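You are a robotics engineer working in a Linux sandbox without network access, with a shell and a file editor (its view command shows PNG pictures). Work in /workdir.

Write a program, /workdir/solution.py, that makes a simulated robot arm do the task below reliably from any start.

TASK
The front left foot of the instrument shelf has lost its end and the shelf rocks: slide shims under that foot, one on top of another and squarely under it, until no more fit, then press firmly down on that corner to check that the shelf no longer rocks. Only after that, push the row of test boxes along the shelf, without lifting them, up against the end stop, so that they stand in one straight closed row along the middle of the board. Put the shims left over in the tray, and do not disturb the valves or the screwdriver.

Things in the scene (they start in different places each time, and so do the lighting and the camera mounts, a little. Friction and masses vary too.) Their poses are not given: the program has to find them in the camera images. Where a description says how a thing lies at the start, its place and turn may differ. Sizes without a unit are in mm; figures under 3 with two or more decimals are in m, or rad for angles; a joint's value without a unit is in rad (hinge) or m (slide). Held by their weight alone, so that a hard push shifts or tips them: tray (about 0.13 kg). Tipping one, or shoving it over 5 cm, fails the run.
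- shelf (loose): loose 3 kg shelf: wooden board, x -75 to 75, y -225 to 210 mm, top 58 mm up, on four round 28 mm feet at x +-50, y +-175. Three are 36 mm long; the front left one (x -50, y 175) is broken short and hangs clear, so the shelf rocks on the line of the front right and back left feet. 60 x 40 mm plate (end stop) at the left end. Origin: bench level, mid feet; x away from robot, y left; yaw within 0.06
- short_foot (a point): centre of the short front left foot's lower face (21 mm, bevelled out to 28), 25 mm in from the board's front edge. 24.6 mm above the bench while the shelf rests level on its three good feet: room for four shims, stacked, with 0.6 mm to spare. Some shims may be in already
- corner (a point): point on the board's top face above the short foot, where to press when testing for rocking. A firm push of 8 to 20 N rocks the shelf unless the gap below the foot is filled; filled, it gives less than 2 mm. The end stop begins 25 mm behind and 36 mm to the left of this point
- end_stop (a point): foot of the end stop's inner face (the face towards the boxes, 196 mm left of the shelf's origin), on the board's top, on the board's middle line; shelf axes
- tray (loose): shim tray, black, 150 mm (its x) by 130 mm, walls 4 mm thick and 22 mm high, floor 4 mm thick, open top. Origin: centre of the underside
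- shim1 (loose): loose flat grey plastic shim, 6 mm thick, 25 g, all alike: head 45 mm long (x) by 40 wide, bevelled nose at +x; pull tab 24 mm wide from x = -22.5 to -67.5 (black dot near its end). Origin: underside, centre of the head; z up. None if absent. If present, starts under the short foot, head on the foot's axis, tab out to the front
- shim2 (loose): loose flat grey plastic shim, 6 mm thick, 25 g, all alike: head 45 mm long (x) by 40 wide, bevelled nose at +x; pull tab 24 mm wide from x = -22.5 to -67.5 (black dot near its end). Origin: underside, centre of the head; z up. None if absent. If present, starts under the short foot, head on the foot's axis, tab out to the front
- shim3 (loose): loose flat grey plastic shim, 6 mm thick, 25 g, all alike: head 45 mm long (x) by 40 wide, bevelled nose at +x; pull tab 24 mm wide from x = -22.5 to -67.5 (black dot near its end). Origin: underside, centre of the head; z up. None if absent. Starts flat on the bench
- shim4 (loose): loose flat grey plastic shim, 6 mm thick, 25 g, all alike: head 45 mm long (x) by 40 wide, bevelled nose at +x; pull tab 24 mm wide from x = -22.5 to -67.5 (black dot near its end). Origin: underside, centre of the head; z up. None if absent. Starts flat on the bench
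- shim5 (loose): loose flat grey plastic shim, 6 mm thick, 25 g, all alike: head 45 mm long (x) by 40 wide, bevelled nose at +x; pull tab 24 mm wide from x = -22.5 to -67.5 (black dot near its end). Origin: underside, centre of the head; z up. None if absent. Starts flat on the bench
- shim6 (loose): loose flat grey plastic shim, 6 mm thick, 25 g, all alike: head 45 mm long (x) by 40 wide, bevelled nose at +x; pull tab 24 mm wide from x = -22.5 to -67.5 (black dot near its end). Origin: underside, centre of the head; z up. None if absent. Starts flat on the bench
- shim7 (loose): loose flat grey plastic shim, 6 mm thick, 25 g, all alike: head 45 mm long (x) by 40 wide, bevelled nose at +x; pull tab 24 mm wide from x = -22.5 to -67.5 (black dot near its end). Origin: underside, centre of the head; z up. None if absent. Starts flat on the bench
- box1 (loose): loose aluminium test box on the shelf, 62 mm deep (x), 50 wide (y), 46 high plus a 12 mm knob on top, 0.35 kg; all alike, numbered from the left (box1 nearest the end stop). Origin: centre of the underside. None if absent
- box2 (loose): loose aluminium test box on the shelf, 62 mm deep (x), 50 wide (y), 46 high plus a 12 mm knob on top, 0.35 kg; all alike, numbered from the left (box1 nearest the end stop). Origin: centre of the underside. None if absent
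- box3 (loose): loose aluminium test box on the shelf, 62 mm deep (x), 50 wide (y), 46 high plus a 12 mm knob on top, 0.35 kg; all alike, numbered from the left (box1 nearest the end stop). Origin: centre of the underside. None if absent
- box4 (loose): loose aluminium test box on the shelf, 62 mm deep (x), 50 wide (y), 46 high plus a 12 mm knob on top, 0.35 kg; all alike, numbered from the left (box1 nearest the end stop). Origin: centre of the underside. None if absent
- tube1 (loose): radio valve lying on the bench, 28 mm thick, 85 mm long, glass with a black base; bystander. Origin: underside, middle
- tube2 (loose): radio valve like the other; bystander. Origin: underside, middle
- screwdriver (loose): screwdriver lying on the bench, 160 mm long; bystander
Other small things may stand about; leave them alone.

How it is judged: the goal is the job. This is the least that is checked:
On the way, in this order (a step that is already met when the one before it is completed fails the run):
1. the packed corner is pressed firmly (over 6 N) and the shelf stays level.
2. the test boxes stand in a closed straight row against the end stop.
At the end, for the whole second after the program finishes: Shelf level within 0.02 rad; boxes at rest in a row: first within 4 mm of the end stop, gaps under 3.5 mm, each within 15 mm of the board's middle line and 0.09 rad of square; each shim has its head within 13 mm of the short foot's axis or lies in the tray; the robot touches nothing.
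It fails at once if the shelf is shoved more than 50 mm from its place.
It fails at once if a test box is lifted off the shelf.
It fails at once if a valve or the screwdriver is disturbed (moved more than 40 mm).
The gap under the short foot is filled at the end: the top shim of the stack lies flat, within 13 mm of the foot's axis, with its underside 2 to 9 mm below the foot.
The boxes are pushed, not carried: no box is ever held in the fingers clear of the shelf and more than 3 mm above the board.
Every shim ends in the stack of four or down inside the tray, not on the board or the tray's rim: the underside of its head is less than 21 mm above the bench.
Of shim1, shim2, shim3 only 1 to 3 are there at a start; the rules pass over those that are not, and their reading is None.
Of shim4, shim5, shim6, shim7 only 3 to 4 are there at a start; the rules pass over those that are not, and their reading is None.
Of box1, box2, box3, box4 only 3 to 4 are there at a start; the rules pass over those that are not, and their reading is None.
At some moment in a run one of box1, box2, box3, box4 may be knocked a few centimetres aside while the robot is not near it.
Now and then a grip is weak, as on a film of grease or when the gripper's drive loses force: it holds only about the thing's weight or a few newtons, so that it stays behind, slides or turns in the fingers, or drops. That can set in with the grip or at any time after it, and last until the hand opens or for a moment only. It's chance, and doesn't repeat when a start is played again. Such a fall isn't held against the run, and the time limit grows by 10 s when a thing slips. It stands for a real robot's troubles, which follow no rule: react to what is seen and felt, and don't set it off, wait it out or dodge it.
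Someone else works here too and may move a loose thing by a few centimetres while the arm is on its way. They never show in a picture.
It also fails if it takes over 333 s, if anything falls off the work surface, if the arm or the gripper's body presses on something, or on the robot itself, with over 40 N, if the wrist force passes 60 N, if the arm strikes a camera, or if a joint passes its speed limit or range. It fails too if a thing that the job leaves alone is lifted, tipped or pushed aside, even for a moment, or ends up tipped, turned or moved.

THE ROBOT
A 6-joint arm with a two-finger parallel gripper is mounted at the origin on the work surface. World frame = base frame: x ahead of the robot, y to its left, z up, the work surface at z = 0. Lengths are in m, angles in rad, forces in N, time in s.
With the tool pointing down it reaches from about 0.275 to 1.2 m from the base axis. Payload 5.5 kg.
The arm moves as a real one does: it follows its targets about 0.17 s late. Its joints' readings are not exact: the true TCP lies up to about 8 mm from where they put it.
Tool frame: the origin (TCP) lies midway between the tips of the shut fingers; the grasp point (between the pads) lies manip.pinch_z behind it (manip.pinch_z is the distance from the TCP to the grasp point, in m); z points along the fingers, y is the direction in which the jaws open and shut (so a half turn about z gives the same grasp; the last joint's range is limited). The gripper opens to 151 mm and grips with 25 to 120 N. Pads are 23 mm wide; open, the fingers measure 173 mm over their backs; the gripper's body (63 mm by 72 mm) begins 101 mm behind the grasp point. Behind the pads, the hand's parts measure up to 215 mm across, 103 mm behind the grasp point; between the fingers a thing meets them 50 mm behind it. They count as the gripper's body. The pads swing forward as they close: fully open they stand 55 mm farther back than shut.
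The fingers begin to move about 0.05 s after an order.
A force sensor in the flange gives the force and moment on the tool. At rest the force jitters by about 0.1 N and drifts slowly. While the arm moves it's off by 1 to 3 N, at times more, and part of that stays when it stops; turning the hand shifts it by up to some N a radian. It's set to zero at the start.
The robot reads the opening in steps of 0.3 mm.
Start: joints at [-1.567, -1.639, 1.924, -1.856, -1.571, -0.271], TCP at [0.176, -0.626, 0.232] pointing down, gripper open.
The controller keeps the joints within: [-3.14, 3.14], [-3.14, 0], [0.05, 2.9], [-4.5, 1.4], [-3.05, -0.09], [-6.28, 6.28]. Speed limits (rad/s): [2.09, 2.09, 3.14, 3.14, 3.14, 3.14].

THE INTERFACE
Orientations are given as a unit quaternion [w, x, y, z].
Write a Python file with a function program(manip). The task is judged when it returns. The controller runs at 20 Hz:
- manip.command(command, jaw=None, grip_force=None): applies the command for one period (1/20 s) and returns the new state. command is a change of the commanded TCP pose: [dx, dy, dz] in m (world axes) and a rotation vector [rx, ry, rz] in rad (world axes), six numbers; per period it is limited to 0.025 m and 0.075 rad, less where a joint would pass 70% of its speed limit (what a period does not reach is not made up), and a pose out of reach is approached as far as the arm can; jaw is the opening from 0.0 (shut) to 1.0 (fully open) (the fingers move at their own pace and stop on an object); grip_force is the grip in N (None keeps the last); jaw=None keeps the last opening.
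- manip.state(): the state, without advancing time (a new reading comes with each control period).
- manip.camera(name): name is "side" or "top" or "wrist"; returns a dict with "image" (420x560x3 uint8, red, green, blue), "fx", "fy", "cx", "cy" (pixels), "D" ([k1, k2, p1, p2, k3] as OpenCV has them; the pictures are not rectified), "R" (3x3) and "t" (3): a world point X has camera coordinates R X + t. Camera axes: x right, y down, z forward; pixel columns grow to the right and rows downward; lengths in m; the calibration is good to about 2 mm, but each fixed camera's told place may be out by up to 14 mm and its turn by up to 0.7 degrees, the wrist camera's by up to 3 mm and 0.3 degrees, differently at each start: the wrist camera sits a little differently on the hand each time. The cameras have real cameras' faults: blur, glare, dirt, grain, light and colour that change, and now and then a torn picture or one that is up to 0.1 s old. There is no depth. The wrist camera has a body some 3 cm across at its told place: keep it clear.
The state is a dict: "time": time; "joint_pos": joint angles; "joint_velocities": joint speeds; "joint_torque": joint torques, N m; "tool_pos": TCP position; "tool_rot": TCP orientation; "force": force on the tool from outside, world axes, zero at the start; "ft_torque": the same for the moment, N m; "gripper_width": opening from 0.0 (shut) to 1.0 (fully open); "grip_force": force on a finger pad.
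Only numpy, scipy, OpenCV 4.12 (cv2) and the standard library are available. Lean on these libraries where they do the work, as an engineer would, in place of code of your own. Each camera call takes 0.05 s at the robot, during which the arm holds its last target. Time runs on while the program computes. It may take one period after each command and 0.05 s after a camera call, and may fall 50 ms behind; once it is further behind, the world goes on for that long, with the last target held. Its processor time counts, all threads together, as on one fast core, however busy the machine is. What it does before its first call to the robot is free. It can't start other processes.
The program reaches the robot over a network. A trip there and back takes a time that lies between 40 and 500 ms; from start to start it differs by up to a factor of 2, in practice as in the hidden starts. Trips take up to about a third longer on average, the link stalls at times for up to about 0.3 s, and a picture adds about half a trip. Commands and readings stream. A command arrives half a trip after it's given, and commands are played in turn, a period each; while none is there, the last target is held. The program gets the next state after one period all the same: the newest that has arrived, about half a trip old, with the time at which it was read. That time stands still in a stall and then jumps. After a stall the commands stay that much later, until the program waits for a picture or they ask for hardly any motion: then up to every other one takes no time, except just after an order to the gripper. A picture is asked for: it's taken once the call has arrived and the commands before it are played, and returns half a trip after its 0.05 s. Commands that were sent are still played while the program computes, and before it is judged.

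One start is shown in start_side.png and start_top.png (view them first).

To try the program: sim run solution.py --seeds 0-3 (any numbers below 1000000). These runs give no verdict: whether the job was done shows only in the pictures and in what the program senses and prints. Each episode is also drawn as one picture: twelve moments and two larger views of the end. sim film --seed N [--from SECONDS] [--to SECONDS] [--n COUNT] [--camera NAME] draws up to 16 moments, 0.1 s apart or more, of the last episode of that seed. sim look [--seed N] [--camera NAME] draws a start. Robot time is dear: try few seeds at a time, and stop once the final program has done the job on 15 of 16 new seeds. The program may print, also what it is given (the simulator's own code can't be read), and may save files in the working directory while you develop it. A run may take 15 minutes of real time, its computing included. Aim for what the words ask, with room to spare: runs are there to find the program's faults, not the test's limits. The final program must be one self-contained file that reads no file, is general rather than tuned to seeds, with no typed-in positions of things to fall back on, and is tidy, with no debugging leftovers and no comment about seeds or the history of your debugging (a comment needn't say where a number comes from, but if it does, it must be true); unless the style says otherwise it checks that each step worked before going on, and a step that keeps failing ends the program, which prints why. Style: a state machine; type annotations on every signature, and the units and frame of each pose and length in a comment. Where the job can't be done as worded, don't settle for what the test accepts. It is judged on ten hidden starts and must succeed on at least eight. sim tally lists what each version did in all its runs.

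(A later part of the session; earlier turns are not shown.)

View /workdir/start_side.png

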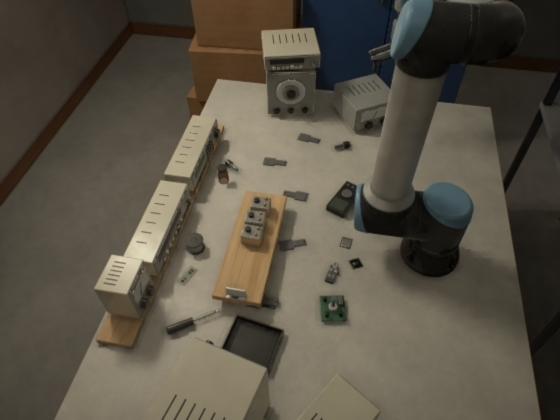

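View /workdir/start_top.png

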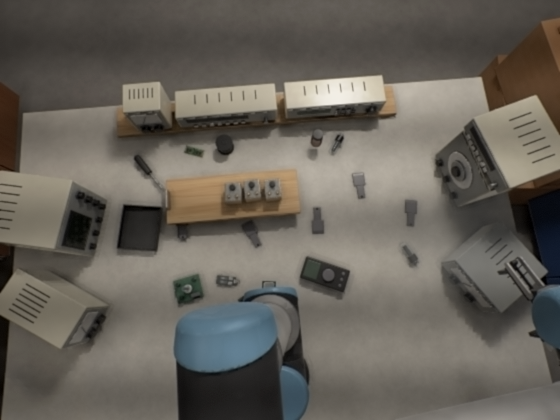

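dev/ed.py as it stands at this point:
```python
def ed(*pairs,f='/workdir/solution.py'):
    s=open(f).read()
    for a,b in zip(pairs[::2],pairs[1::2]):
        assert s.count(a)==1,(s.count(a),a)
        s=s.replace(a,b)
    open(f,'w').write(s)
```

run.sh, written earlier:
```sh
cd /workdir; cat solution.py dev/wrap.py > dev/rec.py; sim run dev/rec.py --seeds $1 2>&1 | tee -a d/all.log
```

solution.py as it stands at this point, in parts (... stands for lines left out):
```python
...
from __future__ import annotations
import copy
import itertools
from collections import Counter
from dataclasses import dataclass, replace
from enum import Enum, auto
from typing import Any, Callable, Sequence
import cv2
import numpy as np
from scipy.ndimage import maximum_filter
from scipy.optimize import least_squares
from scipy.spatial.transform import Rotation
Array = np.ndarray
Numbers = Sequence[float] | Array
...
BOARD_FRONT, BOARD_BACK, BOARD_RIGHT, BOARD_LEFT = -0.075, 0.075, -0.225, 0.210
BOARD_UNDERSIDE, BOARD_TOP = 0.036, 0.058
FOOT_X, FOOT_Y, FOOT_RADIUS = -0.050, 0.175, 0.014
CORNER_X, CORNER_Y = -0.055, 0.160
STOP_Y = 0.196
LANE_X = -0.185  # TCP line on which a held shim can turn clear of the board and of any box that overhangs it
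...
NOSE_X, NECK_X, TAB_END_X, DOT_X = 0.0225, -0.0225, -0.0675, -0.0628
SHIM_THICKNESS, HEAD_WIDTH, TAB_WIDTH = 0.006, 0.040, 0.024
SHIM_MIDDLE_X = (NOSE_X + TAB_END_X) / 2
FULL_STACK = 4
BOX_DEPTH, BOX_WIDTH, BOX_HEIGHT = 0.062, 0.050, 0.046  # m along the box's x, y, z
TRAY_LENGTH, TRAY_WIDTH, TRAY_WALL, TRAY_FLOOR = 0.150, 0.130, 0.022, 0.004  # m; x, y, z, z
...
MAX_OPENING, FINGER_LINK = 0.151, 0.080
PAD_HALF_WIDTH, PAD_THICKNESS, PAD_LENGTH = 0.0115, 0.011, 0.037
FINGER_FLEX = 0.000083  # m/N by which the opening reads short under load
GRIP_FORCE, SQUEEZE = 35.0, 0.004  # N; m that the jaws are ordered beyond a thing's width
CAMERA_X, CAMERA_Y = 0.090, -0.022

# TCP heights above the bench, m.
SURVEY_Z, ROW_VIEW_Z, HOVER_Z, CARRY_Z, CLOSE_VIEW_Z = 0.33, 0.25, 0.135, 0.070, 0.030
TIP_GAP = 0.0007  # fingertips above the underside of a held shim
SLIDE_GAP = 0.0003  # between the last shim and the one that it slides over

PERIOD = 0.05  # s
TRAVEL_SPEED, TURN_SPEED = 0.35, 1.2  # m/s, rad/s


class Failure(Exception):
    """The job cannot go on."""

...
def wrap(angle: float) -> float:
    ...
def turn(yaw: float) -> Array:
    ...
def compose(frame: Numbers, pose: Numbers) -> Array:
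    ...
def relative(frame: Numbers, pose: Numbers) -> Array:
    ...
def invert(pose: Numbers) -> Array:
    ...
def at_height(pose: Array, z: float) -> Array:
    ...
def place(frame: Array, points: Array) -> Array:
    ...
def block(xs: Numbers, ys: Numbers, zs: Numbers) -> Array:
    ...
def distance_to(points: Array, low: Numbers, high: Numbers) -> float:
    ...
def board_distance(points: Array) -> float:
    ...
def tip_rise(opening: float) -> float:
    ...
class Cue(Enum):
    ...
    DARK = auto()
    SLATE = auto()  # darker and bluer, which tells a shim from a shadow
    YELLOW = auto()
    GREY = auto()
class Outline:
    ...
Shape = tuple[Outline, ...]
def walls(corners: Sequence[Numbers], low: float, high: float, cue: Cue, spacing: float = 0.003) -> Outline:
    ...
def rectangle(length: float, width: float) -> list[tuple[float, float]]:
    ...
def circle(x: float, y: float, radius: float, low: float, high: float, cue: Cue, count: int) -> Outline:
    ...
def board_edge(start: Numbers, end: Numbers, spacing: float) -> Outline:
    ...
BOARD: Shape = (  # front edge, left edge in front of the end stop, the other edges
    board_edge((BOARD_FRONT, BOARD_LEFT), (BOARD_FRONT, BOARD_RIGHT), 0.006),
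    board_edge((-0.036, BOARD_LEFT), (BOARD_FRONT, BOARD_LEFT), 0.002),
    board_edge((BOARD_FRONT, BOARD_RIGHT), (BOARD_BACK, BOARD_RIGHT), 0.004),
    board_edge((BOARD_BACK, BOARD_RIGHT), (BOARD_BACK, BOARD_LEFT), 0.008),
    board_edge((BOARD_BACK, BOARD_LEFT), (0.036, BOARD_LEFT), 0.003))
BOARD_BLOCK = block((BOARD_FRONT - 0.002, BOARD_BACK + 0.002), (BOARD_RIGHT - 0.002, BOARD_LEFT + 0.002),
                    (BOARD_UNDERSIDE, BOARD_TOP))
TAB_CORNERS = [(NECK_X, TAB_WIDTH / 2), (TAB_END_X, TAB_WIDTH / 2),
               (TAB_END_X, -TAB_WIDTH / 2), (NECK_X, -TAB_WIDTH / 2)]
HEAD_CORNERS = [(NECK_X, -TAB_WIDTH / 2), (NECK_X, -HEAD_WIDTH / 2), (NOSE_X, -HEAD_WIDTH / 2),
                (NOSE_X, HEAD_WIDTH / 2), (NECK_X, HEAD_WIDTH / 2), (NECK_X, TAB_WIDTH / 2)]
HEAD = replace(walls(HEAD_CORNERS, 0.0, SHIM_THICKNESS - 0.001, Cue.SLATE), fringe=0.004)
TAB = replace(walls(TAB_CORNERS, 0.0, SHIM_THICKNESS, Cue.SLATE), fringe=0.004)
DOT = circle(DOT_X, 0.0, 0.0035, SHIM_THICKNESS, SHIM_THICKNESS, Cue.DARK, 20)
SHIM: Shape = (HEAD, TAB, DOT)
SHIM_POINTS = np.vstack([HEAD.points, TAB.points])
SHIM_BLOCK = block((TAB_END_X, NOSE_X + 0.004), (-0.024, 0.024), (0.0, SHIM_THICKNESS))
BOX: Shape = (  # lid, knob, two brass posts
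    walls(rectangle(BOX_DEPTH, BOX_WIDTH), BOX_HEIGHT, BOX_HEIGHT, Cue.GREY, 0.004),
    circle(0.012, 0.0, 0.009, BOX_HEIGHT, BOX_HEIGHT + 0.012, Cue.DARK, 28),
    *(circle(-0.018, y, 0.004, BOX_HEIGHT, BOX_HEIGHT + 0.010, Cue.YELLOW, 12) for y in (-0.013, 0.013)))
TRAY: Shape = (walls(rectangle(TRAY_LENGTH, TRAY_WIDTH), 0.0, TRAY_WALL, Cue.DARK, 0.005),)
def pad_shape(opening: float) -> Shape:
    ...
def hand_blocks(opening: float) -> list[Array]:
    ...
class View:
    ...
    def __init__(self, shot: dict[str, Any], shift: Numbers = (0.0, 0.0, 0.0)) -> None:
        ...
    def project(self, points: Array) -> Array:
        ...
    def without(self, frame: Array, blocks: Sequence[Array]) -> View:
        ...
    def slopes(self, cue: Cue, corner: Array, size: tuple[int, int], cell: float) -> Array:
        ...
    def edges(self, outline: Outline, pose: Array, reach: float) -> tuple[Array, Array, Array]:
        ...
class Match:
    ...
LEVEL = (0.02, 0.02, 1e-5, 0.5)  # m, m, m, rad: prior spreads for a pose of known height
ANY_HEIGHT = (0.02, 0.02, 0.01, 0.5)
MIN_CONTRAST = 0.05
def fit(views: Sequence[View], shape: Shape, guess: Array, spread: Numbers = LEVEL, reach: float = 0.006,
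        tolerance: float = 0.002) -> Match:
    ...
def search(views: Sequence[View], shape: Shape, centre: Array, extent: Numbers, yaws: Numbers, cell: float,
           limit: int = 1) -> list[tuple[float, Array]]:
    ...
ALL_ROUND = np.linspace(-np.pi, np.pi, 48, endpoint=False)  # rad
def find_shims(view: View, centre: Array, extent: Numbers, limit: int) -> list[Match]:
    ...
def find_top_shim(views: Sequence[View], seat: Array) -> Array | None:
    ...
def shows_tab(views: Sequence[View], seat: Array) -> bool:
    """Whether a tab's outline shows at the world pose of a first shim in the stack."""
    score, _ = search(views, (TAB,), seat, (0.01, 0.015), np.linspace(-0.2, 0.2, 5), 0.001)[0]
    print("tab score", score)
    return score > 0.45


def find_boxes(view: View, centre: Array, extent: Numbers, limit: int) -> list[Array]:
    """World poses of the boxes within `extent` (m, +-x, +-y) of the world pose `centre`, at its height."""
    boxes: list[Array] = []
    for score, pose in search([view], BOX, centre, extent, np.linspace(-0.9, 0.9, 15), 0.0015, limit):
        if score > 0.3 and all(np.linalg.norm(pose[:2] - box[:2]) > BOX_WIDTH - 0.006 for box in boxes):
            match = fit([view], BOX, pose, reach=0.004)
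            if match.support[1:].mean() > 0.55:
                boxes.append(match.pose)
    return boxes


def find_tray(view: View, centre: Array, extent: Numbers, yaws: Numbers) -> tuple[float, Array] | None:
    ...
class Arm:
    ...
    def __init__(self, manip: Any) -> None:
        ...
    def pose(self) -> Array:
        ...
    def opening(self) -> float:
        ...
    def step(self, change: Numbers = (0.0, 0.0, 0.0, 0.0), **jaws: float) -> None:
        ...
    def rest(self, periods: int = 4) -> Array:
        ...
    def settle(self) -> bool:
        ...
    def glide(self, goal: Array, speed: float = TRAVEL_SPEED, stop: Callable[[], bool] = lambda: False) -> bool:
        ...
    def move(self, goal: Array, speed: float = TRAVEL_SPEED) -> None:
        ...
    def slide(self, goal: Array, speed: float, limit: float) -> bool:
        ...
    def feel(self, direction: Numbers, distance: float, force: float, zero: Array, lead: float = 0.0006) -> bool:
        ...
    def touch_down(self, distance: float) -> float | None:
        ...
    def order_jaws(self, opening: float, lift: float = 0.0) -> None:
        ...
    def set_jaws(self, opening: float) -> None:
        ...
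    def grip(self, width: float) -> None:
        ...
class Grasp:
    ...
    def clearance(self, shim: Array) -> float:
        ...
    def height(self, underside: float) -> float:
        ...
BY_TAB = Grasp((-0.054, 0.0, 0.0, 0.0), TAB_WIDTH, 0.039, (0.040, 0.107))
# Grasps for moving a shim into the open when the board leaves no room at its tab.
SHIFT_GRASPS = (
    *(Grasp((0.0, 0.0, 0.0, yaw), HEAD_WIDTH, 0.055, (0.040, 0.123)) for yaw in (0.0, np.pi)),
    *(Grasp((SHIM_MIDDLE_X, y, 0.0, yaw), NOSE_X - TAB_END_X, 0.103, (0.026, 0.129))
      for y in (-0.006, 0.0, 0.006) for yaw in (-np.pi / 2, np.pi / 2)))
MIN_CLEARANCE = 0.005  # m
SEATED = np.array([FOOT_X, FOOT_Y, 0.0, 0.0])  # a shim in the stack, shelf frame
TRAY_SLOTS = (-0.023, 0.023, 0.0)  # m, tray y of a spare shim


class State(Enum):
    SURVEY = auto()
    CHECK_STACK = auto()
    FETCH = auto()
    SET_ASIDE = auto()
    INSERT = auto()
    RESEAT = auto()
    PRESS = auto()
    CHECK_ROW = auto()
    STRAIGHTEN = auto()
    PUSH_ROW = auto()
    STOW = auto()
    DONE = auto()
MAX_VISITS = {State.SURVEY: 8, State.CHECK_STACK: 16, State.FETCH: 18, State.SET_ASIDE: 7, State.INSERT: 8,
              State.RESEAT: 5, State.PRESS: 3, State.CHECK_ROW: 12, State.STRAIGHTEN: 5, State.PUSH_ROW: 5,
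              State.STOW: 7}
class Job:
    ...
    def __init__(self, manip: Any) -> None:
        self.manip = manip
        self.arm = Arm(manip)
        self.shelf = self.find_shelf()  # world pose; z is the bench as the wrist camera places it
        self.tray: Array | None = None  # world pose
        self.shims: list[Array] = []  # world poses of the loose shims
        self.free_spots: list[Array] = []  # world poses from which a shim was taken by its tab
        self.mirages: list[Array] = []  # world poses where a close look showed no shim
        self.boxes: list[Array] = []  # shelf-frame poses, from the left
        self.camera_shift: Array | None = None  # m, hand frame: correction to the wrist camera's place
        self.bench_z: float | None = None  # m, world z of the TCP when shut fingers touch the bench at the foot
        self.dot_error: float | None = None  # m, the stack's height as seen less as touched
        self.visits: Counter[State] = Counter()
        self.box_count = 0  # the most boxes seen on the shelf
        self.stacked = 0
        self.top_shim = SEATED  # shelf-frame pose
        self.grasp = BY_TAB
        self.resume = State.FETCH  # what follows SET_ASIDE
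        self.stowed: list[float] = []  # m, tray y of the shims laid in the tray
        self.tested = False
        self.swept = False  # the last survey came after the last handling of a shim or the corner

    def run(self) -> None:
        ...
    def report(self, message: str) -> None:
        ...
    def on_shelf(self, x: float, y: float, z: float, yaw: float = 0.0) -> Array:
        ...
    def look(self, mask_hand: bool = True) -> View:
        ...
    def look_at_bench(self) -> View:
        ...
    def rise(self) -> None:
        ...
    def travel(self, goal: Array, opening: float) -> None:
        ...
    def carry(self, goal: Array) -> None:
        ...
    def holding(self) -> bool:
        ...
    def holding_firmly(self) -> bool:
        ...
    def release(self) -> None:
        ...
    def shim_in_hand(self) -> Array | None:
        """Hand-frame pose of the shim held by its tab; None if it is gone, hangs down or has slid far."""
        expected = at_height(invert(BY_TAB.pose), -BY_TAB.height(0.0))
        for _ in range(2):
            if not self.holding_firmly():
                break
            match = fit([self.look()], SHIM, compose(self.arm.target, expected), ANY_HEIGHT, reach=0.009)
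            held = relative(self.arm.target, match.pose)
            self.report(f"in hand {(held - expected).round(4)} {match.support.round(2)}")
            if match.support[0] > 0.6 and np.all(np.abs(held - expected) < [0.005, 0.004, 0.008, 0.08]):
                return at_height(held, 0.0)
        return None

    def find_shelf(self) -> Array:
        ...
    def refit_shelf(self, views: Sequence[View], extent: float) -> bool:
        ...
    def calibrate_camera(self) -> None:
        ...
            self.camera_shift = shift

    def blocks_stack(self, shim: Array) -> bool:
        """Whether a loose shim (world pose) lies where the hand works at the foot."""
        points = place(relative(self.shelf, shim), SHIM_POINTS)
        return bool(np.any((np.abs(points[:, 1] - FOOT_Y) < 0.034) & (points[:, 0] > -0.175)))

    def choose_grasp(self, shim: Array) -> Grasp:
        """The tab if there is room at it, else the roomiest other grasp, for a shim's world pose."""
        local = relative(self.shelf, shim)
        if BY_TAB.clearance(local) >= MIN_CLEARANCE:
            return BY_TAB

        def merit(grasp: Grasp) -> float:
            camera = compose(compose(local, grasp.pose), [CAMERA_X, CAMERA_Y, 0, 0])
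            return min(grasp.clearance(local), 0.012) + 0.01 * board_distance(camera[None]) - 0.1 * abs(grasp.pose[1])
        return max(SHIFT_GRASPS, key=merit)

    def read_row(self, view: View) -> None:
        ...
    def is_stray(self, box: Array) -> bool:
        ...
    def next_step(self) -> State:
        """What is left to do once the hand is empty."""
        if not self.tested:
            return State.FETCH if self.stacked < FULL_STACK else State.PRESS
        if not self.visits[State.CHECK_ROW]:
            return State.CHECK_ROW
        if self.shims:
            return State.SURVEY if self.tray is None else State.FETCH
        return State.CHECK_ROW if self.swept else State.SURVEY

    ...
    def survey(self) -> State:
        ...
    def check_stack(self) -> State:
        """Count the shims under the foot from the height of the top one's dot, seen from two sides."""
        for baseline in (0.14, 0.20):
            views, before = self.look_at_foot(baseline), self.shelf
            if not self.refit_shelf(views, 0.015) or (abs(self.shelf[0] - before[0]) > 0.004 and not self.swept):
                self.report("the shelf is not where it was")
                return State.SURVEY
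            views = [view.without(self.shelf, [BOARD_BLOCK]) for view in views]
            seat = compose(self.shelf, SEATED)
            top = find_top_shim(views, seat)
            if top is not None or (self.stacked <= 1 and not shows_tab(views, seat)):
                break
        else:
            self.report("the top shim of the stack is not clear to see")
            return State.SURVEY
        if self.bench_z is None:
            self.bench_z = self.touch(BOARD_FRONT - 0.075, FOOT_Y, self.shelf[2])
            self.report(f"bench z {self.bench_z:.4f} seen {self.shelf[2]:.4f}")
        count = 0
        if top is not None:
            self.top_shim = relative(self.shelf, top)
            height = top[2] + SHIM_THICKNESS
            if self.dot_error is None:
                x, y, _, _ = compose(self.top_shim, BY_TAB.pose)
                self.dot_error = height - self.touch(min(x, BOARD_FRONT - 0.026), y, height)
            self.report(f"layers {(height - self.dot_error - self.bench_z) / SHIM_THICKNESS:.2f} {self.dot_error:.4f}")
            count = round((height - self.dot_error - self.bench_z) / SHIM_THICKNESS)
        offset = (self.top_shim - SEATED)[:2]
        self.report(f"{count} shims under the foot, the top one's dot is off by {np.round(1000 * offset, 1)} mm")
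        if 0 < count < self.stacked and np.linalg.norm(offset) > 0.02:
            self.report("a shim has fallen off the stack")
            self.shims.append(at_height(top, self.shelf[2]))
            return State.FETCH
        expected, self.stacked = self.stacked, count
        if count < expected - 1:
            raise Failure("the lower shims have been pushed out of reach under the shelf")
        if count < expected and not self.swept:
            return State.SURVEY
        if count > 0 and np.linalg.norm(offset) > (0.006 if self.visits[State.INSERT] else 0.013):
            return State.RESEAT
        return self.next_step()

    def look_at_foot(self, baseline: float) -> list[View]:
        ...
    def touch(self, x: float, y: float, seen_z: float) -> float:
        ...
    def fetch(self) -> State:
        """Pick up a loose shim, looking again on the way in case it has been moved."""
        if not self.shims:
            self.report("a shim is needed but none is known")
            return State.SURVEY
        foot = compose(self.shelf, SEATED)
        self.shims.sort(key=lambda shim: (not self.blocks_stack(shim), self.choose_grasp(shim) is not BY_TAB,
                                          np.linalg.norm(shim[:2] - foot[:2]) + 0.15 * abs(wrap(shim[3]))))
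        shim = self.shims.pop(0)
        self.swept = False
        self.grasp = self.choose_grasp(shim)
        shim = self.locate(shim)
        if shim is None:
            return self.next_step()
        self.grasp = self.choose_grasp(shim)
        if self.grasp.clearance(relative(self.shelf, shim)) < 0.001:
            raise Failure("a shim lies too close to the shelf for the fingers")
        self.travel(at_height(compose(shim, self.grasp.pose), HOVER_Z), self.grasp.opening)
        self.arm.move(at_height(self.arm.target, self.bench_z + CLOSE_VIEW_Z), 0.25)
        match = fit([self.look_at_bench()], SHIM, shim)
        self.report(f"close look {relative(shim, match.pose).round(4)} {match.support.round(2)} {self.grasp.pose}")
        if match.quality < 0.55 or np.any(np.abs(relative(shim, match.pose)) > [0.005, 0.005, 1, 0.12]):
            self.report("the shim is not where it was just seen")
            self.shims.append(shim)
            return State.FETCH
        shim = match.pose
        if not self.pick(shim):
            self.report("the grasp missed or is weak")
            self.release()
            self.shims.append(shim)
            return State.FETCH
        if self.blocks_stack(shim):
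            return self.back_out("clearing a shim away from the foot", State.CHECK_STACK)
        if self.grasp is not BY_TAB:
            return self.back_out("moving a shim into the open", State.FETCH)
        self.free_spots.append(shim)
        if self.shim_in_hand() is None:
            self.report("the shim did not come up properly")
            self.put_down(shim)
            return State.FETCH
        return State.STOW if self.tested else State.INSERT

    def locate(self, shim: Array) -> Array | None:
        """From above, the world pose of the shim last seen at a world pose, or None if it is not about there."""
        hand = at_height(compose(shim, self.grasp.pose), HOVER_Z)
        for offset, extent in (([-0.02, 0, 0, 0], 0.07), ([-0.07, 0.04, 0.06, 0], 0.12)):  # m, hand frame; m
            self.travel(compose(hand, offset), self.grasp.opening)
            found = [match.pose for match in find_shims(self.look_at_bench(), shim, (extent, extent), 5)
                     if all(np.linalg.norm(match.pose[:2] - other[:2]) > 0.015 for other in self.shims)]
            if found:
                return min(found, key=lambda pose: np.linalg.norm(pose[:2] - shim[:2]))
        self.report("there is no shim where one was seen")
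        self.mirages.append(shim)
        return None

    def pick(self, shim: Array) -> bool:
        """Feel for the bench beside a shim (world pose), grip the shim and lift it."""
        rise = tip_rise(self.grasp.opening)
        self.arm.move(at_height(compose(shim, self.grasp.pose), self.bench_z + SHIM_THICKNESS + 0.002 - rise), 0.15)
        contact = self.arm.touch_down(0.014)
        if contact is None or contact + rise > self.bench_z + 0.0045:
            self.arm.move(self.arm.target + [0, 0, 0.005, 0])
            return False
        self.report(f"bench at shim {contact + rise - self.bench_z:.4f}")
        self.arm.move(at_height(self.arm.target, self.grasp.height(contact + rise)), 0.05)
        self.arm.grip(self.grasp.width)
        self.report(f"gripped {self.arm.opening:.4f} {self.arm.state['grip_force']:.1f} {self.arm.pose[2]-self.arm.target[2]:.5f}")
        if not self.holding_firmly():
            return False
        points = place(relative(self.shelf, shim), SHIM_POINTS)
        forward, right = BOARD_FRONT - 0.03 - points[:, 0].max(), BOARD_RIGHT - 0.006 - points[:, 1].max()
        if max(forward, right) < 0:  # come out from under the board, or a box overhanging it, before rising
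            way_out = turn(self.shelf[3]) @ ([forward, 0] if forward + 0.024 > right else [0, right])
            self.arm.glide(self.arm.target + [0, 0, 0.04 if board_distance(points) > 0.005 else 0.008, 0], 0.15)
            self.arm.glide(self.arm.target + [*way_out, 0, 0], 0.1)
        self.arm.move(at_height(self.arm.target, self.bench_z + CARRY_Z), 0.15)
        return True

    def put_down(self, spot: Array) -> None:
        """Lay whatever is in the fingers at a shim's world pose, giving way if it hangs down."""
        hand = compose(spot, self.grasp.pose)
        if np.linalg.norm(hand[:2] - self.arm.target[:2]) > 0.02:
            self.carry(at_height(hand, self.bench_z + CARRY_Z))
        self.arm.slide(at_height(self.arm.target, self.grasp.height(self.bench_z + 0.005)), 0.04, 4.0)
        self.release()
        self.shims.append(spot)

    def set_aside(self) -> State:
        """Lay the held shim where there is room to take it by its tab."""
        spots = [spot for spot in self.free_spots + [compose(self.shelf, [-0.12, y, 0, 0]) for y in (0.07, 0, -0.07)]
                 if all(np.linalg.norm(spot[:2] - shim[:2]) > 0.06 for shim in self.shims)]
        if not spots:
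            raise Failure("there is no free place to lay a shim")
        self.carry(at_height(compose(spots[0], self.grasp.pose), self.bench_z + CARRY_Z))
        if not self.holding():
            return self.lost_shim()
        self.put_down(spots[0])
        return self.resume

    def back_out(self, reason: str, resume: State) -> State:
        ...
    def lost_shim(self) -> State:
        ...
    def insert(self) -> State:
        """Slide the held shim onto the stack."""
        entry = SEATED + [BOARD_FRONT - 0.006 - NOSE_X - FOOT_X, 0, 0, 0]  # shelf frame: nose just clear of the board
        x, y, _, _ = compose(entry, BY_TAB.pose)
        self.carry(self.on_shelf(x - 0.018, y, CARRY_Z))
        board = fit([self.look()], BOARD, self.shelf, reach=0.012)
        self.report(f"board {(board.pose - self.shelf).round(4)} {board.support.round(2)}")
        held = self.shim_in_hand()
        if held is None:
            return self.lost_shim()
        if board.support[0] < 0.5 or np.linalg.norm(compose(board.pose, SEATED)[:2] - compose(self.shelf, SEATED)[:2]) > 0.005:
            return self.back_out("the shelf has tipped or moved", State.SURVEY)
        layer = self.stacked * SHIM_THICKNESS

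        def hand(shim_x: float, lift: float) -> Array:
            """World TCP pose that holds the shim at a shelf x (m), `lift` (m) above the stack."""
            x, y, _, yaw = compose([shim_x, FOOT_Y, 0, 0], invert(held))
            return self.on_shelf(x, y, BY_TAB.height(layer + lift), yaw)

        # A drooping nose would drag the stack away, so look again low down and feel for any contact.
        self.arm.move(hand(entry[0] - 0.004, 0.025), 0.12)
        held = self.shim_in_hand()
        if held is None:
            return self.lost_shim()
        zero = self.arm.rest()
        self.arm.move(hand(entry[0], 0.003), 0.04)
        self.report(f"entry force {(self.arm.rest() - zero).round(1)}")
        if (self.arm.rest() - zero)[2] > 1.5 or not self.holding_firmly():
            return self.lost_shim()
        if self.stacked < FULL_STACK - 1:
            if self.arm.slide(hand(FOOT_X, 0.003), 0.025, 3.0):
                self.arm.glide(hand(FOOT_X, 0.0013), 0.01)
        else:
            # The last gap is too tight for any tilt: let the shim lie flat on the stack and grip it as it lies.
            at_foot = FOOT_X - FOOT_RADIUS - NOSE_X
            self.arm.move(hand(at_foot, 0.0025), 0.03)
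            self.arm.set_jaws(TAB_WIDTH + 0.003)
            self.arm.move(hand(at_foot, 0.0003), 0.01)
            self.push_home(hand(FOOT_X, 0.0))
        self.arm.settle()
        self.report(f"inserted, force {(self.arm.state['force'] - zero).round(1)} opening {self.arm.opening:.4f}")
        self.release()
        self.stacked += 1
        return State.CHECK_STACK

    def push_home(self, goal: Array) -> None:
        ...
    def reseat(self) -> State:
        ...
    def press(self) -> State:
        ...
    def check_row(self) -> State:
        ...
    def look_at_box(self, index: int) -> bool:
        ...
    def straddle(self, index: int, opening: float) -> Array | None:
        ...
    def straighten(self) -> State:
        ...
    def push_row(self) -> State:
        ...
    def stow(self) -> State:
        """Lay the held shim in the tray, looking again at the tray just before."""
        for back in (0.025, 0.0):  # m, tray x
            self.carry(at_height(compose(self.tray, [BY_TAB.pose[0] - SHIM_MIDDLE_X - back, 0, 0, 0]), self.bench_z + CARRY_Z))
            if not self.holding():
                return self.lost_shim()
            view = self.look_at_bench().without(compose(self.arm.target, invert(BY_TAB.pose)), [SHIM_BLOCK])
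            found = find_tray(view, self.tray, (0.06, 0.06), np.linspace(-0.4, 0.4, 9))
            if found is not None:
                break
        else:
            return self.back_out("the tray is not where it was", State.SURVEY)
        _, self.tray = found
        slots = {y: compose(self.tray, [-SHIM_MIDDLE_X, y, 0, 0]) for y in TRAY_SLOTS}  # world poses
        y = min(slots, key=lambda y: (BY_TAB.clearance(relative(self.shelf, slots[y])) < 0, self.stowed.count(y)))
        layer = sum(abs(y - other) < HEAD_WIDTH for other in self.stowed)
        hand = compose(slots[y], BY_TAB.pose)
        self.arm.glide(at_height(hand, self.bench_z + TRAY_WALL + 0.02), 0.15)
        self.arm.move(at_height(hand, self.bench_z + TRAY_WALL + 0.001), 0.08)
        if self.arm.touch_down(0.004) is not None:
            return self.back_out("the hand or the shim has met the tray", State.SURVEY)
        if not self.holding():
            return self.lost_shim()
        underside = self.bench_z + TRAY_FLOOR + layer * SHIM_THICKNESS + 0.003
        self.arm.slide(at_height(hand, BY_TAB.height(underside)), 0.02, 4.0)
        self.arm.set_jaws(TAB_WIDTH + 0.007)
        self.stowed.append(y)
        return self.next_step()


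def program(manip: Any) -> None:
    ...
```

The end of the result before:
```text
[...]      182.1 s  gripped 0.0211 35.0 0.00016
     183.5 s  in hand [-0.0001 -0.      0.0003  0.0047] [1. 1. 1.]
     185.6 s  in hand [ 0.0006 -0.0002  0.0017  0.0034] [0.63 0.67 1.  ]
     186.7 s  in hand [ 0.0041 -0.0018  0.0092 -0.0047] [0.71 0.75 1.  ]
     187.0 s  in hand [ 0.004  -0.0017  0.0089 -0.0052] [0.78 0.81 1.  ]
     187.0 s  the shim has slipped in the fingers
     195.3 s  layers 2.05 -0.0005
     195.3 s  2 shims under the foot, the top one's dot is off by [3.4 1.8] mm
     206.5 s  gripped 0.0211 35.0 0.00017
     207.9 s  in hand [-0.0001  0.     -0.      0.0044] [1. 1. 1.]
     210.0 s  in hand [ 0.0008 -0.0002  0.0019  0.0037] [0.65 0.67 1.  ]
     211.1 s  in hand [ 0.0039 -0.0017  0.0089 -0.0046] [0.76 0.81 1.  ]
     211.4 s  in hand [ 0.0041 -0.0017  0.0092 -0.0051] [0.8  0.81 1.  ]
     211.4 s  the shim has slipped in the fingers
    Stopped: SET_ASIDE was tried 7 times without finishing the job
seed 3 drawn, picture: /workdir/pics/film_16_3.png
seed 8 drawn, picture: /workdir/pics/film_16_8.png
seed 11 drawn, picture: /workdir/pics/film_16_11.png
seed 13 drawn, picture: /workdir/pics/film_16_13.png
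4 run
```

```bash
cd /workdir/dev; python3 - <<'E'
from ed import ed
s=open('/workdir/solution.py').read()
def between(a,b): i=s.index(a); return s[i:s.index(b,i)]
ed(between('''            match = fit([self.look()], SHIM, compose(self.arm.target, expected)''','''        return None

    def find_shelf'''),'''            views, guess = [self.look()], compose(self.arm.target, expected)
            match = fit(views, SHIM, guess, reach=0.008)
            held = relative(self.arm.target, match.pose)
            droop = guess[2] - fit(views, SHIM, guess, ANY_HEIGHT, reach=0.008).pose[2]
            self.report(f"in hand {(held - expected).round(4)} {match.support.round(2)} droop {droop:.4f}")
            if match.support[0] > 0.5 and droop < 0.008 and np.all(np.abs(held - expected) < [0.005, 0.004, 1, 0.1]):
                return at_height(held, 0.0)
''',
'''        held = self.shim_in_hand()
        if held is None:
            return self.lost_shim()
        zero = self.arm.rest()''','''        if self.shim_in_hand() is None:
            return self.lost_shim()
        zero = self.arm.rest()''',
'''        self.free_spots: list[Array] = []  # world poses from which a shim was taken by its tab
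''','''        self.front_view: View | None = None  # the latest picture of the bench in front of the shelf
''',
'''        self.free_spots.append(shim)
''','',
'''            seat = compose(self.shelf, SEATED)
''','''            self.front_view = min(views, key=lambda view: view.centre[1])
            seat = compose(self.shelf, SEATED)
''',
between('''        spots = [spot for spot in self.free_spots''','''        if not self.holding():
            return self.lost_shim()
        self.put_down'''),'''        spots = [compose(self.shelf, [-0.145, y + SHIM_MIDDLE_X, 0, -np.pi / 2]) for y in np.linspace(0.06, -0.12, 7)]
        spots = [spot for spot in spots if self.room_among_shims(spot, *LAYING_AREA) > 0.003]
        if not spots:
            raise Failure("there is no free place to lay a shim")
        spot = min(spots, key=lambda spot: max(clutter(self.front_view, spot, *LAYING_AREA), 0.01))
        print("clutter", [round(clutter(self.front_view, spot, *LAYING_AREA), 3) for spot in spots])
        self.carry(at_height(compose(spot, self.grasp.pose), self.bench_z + CARRY_Z))
''',
'self.put_down(spots[0])','self.put_down(spot)',
between('''        """Lay whatever is in the fingers''','''        self.arm.slide(at_height(self.arm.target, self.grasp.height'''),'''        """Lay the shim in the fingers straight down, at a world pose, giving way if it hangs down."""
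''',
'''    def choose_grasp(''','''    def room_among_shims(self, frame: Array, low: Numbers, high: Numbers) -> float:
        """Room (m) between the loose shims and a rectangle (corners in m, in the world pose `frame`)."""
        return min((distance_to(place(relative(frame, shim), SHIM_POINTS), low, high) for shim in self.shims), default=1.0)

    def choose_grasp(''',
'''def find_boxes(''','''def clutter(view: View, frame: Array, low: Numbers, high: Numbers) -> float:
    """Share of a rectangle (corners in m, in the world pose `frame`) that shows sharp edges."""
    cell = 0.0015
    columns, rows = (np.subtract(high, low) / cell).astype(int)
    slopes = view.slopes(Cue.DARK, compose(frame, [*low, 0, 0]), (columns, rows), cell)
    return float(np.mean(np.linalg.norm(slopes, axis=0) > 0.75))


def find_boxes(''',
'TRAY_SLOTS = (','LAYING_AREA = ((-0.090, -0.040), (0.045, 0.040))  # m, shim frame: corners of what shim and fingers take up\nTRAY_SLOTS = (',
'''        self.arm.move(at_height(compose(shim, self.grasp.pose), self.bench_z + SHIM_THICKNESS + 0.002 - rise), 0.15)
''','''        hand = compose(shim, self.grasp.pose)
        reach = np.array([PAD_HALF_WIDTH, self.grasp.opening / 2 + PAD_THICKNESS])
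        crowded = self.room_among_shims(hand, -reach, reach) < 0.006 or self.blocks_stack(shim)
        self.arm.move(at_height(hand, self.bench_z + 0.003 + crowded * SHIM_THICKNESS - rise), 0.1)
''',
'''        return State.CHECK_ROW if self.swept else State.SURVEY
''','''        if not self.swept and self.arm.state["time"] > TIME_LIMIT - 22:
            self.report("no time is left for a last look over the bench")
            self.swept = True
        return State.CHECK_ROW if self.swept else State.SURVEY
''',
'PERIOD = 0.05  # s','PERIOD, TIME_LIMIT = 0.05, 333.0  # s')
E
cat > f.sh <<'E'
grep -v -E "dots|shelf \[|close look|bench at|board \[|box -?[0-9] |tray [01]\.|entry force|gripped 0.021|row \[|layers|inserted|tab score|drawn|bench z"
E
bash run.sh 3,8,13,5 | bash f.sh
```

```text
seed 3: ran (240.86 s, 5.16 s of it while the program computed)
  peaks (forces smoothed over 0.04 s; joint_speed as a share of its limit): {'wrist_N': 21.98, 'joint_speed': 0.61}; upsets: ['tray was moved 25 mm at 9.9 s', 'box3 knocked at 32.3 s']
  printed:
    REC r_ad46b
       7.1 s  5 loose shims [[0.544, -0.376, 0.007, 0.362], [0.4, -0.328, 0.007, -0.07], [0.371, -0.208, 0.007, 3.008], [0.515, -0.261, 0.007, 0.241], [0.433, -0.024, 0.007, -0.273]] tray [ 0.55176231  0.41206127  0.0071813  -0.16316785]
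      10.8 s  camera [ 0.    -0.002] [1.  1.  1.  0.1]
      21.1 s  1 shims under the foot, the top one's dot is off by [-0.6  2.7] mm
      32.4 s  in hand [ 0.0002 -0.0017 -0.     -0.0157] [0.94 1.   0.94] droop 0.0023
      34.4 s  in hand [-0.0001 -0.0018 -0.     -0.0176] [0.82 1.   0.76] droop 0.0016
      35.7 s  in hand [-0.0004 -0.0023  0.     -0.0273] [0.92 1.   0.65] droop -0.0105
      39.0 s  the shim has slipped in the fingers
    clutter [0.063, 0.109, 0.138, 0.143, 0.148, 0.08]
      50.7 s  1 shims under the foot, the top one's dot is off by [-0.9  2.5] mm
      61.3 s  in hand [ 0.0009 -0.0001  0.      0.0189] [1.   1.   0.87] droop -0.0004
      64.2 s  in hand [ 0.0007 -0.0004  0.      0.0065] [0.84 1.   0.71] droop -0.0002
      65.6 s  in hand [ 0.0007 -0.0012  0.     -0.0121] [0.96 0.94 0.65] droop -0.0117
      74.4 s  2 shims under the foot, the top one's dot is off by [-0.4  1.2] mm
      85.8 s  in hand [-0.0003 -0.0003  0.      0.0109] [1. 1. 1.] droop -0.0007
      88.6 s  in hand [-0.0007 -0.0004  0.      0.0054] [0.84 1.   0.76] droop -0.0006
      89.9 s  in hand [-0.0005 -0.0017  0.     -0.0204] [0.88 0.87 0.71] droop -0.0107
      98.9 s  3 shims under the foot, the top one's dot is off by [-0.3  0.9] mm
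     110.2 s  in hand [-0.0003 -0.0002  0.      0.0121] [1. 1. 1.] droop -0.0004
     113.9 s  in hand [-0.0007 -0.0005  0.      0.0018] [0.82 1.   0.76] droop -0.0008
     115.3 s  in hand [-0.0005 -0.0015  0.     -0.0152] [0.76 0.8  0.82] droop -0.0207
     128.9 s  4 shims under the foot, the top one's dot is off by [-0.3  0.7] mm
     137.2 s  the corner gives 0.4 mm under 10.4 N
     140.8 s  boxes: off the middle [ 2.9 -6.3 -4.1] mm, gaps [1.219e+02 7.000e-01 1.000e-01] mm, turned [-0.02 -0.04 -0.04] rad
     160.4 s  push drag 2.0 met True at -0.0004 [ -0.6 -11.1  -1.2]
     163.7 s  boxes: off the middle [ 2.7 -0.  -0.1] mm, gaps [-1.   0.3  0.4] mm, turned [-0.01 -0.01 -0.01] rad
     175.9 s  in hand [-0.002  -0.0006  0.      0.0065] [1.   0.85 1.  ] droop -0.0001
     196.6 s  gripped 0.0892 41.7 -0.00001
     197.8 s  moving a shim into the open
    clutter [0.037, 0.038, 0.039, 0.038, 0.03, 0.021, 0.012]
     215.3 s  in hand [-0.0002  0.      0.      0.019 ] [0.82 1.   1.  ] droop -0.0002
     231.0 s  0 loose shims [] tray [ 0.53867306  0.43189025  0.00647592 -0.15104967]
     237.4 s  4 shims under the foot, the top one's dot is off by [-0.2  0.7] mm
     239.3 s  boxes: off the middle [ 2.5 -0.3 -0.1] mm, gaps [-1.   0.6  0.4] mm, turned [-0.   -0.01 -0.01] rad
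     239.3 s  done
seed 8: ran (223.71 s, 5.0 s of it while the program computed)
  peaks (forces smoothed over 0.04 s; joint_speed as a share of its limit): {'wrist_N': 22.04, 'joint_speed': 0.5}; upsets: ['box4 knocked at 15.1 s', 'tray was moved 16 mm at 159.6 s']
  printed:
    REC r_7f550
       7.6 s  5 loose shims [[0.466, -0.232, 0.003, 2.811], [0.584, -0.379, 0.003, 0.207], [0.441, -0.345, 0.003, -0.189], [0.442, -0.535, 0.003, 0.007], [0.433, -0.01, 0.003, 0.058]] tray [0.40335571 0.43821262 0.00290591 0.00799473]
      11.5 s  camera [ 0.0003 -0.002 ] [1.  1.  0.3 1. ]
      23.5 s  1 shims under the foot, the top one's dot is off by [-2.3  2.8] mm
      35.6 s  in hand [ 0.0007 -0.0005 -0.     -0.0032] [1. 1. 1.] droop 0.0002
      37.9 s  in hand [ 0.0009 -0.0005  0.     -0.0037] [0.88 1.   0.95] droop -0.0001
      39.3 s  in hand [ 0.0007 -0.0003 -0.     -0.0004] [0.8  1.   0.84] droop 0.0006
      48.6 s  2 shims under the foot, the top one's dot is off by [-1.   0.7] mm
      60.6 s  in hand [ 0.0004 -0.0004 -0.     -0.0002] [1. 1. 1.] droop 0.0005
      63.9 s  in hand [ 0.0004 -0.0005 -0.     -0.0004] [0.84 1.   0.88] droop 0.0009
      65.2 s  in hand [ 0.0002 -0.0003 -0.      0.0021] [0.78 1.   1.  ] droop 0.0021
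      74.5 s  3 shims under the foot, the top one's dot is off by [-0.8  0.9] mm
      86.6 s  in hand [ 0.0001 -0.0002 -0.      0.0027] [1. 1. 1.] droop 0.0008
      90.7 s  in hand [ 0.     -0.0004 -0.     -0.0008] [0.82 1.   0.89] droop 0.0019
      92.0 s  in hand [-0.0001 -0.0003 -0.      0.002 ] [0.8 1.  1. ] droop 0.0010
     106.0 s  4 shims under the foot, the top one's dot is off by [-1.1  0.6] mm
     114.6 s  the corner gives 0.4 mm under 11.1 N
     118.4 s  boxes: off the middle [-7.3  9.7 -1.1] mm, gaps [127.1  53.4   7.4] mm, turned [-0.01 -0.1  -0.04] rad
     141.3 s  push drag 2.5 met True at -0.0007 [ -0.1 -11.1  -2. ]
     144.8 s  boxes: off the middle [-0.8 -0.9 -2.4] mm, gaps [-1.7  0.5  0.6] mm, turned [ 0.01 -0.   -0.  ] rad
     156.7 s  in hand [ 0.0002 -0.0003 -0.      0.0007] [1. 1. 1.] droop 0.0009
     178.1 s  gripped 0.0892 41.6 -0.00006
     179.4 s  moving a shim into the open
    clutter [0.0, 0.0, 0.0, 0.0, 0.0, 0.0, 0.0]
     197.8 s  in hand [ 0.0005 -0.0009 -0.     -0.008 ] [1. 1. 1.] droop 0.0001
     213.5 s  0 loose shims [] tray [0.4124211  0.4494172  0.00272576 0.00866667]
     220.1 s  4 shims under the foot, the top one's dot is off by [-0.6  0.6] mm
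     222.1 s  boxes: off the middle [-0.6 -0.7 -2.3] mm, gaps [-1.7  0.5  0.6] mm, turned [ 0.01 -0.01 -0.  ] rad
     222.1 s  done
seed 13: ran (218.26 s, 5.12 s of it while the program computed)
  peaks (forces smoothed over 0.04 s; joint_speed as a share of its limit): {'wrist_N': 20.05, 'joint_speed': 0.55}; upsets: ['tray was moved 32 mm at 9.8 s', 'box1 knocked at 46.8 s']
  printed:
    REC r_7956f
       7.1 s  5 loose shims [[0.589, -0.264, 0.004, -0.058], [0.485, -0.053, 0.004, 0.222], [0.395, -0.186, 0.004, -2.961], [0.508, -0.467, 0.004, -0.066], [0.445, -0.531, 0.004, -0.006]] tray [0.46110248 0.30508542 0.00398336 0.15045322]
      10.9 s  camera [-0.0005  0.0006] [0.82 0.82 1.   1.  ]
      22.4 s  2 shims under the foot, the top one's dot is off by [3.  1.8] mm
      33.3 s  in hand [-0.0001  0.      0.      0.006 ] [1. 1. 1.] droop 0.0000
      35.3 s  in hand [ 0.0002 -0.0001  0.      0.002 ] [0.67 0.67 0.95] droop -0.0022
      36.4 s  in hand [ 0.0001 -0.0002  0.      0.0062] [0.69 0.8  1.  ] droop -0.0088
      45.2 s  3 shims under the foot, the top one's dot is off by [-0.2  0.5] mm
      56.4 s  in hand [-0.0002 -0.      0.      0.0051] [1. 1. 1.] droop -0.0005
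      59.7 s  in hand [-0.0003 -0.0005  0.     -0.0036] [0.59 0.67 1.  ] droop -0.0004
      60.8 s  in hand [-0.0002 -0.0002  0.      0.0052] [0.82 0.93 1.  ] droop -0.0092
      74.1 s  4 shims under the foot, the top one's dot is off by [-0.1  0.6] mm
      84.1 s  the corner gives 0.3 mm under 11.2 N
      87.7 s  boxes: off the middle [11.7  3.   1.4 -8.2] mm, gaps [63.  76.1 10.8 11.4] mm, turned [-0.07  0.06 -0.    0.03] rad
     113.9 s  push drag 2.8 met True at -0.0006 [ -0.8 -11.2  -1.1]
     117.3 s  boxes: off the middle [0.2 0.2 1.  0.8] mm, gaps [-2.3  0.2  0.7  0.7] mm, turned [ 0.02  0.   -0.01 -0.01] rad
     128.2 s  in hand [-0.0002 -0.0001  0.      0.0047] [1. 1. 1.] droop -0.0006
     147.8 s  gripped 0.0238 1.2 -0.00004
     147.8 s  the grasp missed or is weak
     158.0 s  in hand [ 0.0002 -0.0002  0.     -0.0016] [1. 1. 1.] droop -0.0009
     177.0 s  gripped 0.0892 41.7 -0.00001
     178.3 s  moving a shim into the open
    clutter [0.0, 0.0, 0.0, 0.0, 0.0, 0.0, 0.0]
     195.1 s  in hand [-0.0001 -0.0001  0.      0.0052] [1. 1. 1.] droop -0.0005
     208.6 s  0 loose shims [] tray [0.44239275 0.2787814  0.0040594  0.14940901]
     214.8 s  4 shims under the foot, the top one's dot is off by [-0.1  0.5] mm
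     216.7 s  boxes: off the middle [-0.   0.2  1.   0.6] mm, gaps [-2.3  0.4  1.1  0.6] mm, turned [ 0.02  0.   -0.01 -0.01] rad
     216.7 s  done
seed 5: ran (181.56 s, 4.87 s of it while the program computed)
  peaks (forces smoothed over 0.04 s; joint_speed as a share of its limit): {'wrist_N': 22.59, 'joint_speed': 0.47}; upsets: ['box3 knocked at 54.3 s']
  printed:
    REC r_90b5e
       7.7 s  4 loose shims [[0.53, -0.322, 0.003, -0.182], [0.554, -0.456, 0.003, -0.067], [0.454, -0.516, 0.003, 0.188], [0.435, -0.128, 0.003, -0.246]] tray [0.48041112 0.32103999 0.00306609 0.13655534]
      11.5 s  camera [-0.0028 -0.0002] [1. 1. 1. 1.]
      20.3 s  1 shims under the foot, the top one's dot is off by [-2.6  3. ] mm
      32.5 s  in hand [ 0.0002 -0.0002 -0.      0.0049] [1.   1.   0.95] droop 0.0028
      35.1 s  in hand [ 0.0005 -0.0002 -0.      0.0028] [0.88 0.87 0.95] droop 0.0023
      36.5 s  in hand [ 0.0007 -0.0006 -0.     -0.0018] [0.73 0.87 0.95] droop -0.0064
      45.8 s  2 shims under the foot, the top one's dot is off by [-1.6  1. ] mm
      57.6 s  in hand [-0.     -0.0002 -0.      0.0046] [1.   1.   0.89] droop 0.0023
      61.3 s  in hand [ 0.0001 -0.0002 -0.      0.0033] [0.84 0.93 0.95] droop 0.0016
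      62.6 s  in hand [ 0.0002 -0.0005 -0.      0.0002] [0.69 0.87 0.84] droop 0.0008
      71.9 s  3 shims under the foot, the top one's dot is off by [-1.4  1. ] mm
      84.2 s  in hand [-0.     -0.0002 -0.      0.0039] [1. 1. 1.] droop 0.0024
      88.4 s  in hand [ 0.     -0.0003 -0.      0.003 ] [0.84 0.93 0.84] droop 0.0021
      89.7 s  in hand [ 0.0001 -0.0005 -0.     -0.0009] [0.76 0.87 0.79] droop 0.0010
     103.9 s  4 shims under the foot, the top one's dot is off by [-1.7  1.2] mm
     113.0 s  the corner gives 0.4 mm under 11.1 N
     116.7 s  boxes: off the middle [-1.7  3.8 14.4] mm, gaps [127.9  12.4  43.7] mm, turned [-0.04  0.02 -0.03] rad
     138.9 s  push drag 2.5 met True at -0.0022 [  0.5 -11.2  -2.4]
     142.3 s  boxes: off the middle [-2.  -0.5 -0.4] mm, gaps [0.  0.5 0.4] mm, turned [-0.   -0.   -0.01] rad
     154.3 s  in hand [ 0.0001 -0.0001 -0.      0.0042] [1. 1. 1.] droop 0.0024
     171.3 s  0 loose shims [] tray [0.47774968 0.32080211 0.00336793 0.13486534]
     177.9 s  4 shims under the foot, the top one's dot is off by [-1.4  0.9] mm
     180.0 s  boxes: off the middle [-2.  -0.7 -0.6] mm, gaps [0.1 0.4 0.5] mm, turned [-0.   -0.   -0.01] rad
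     180.0 s  done
4 run
```

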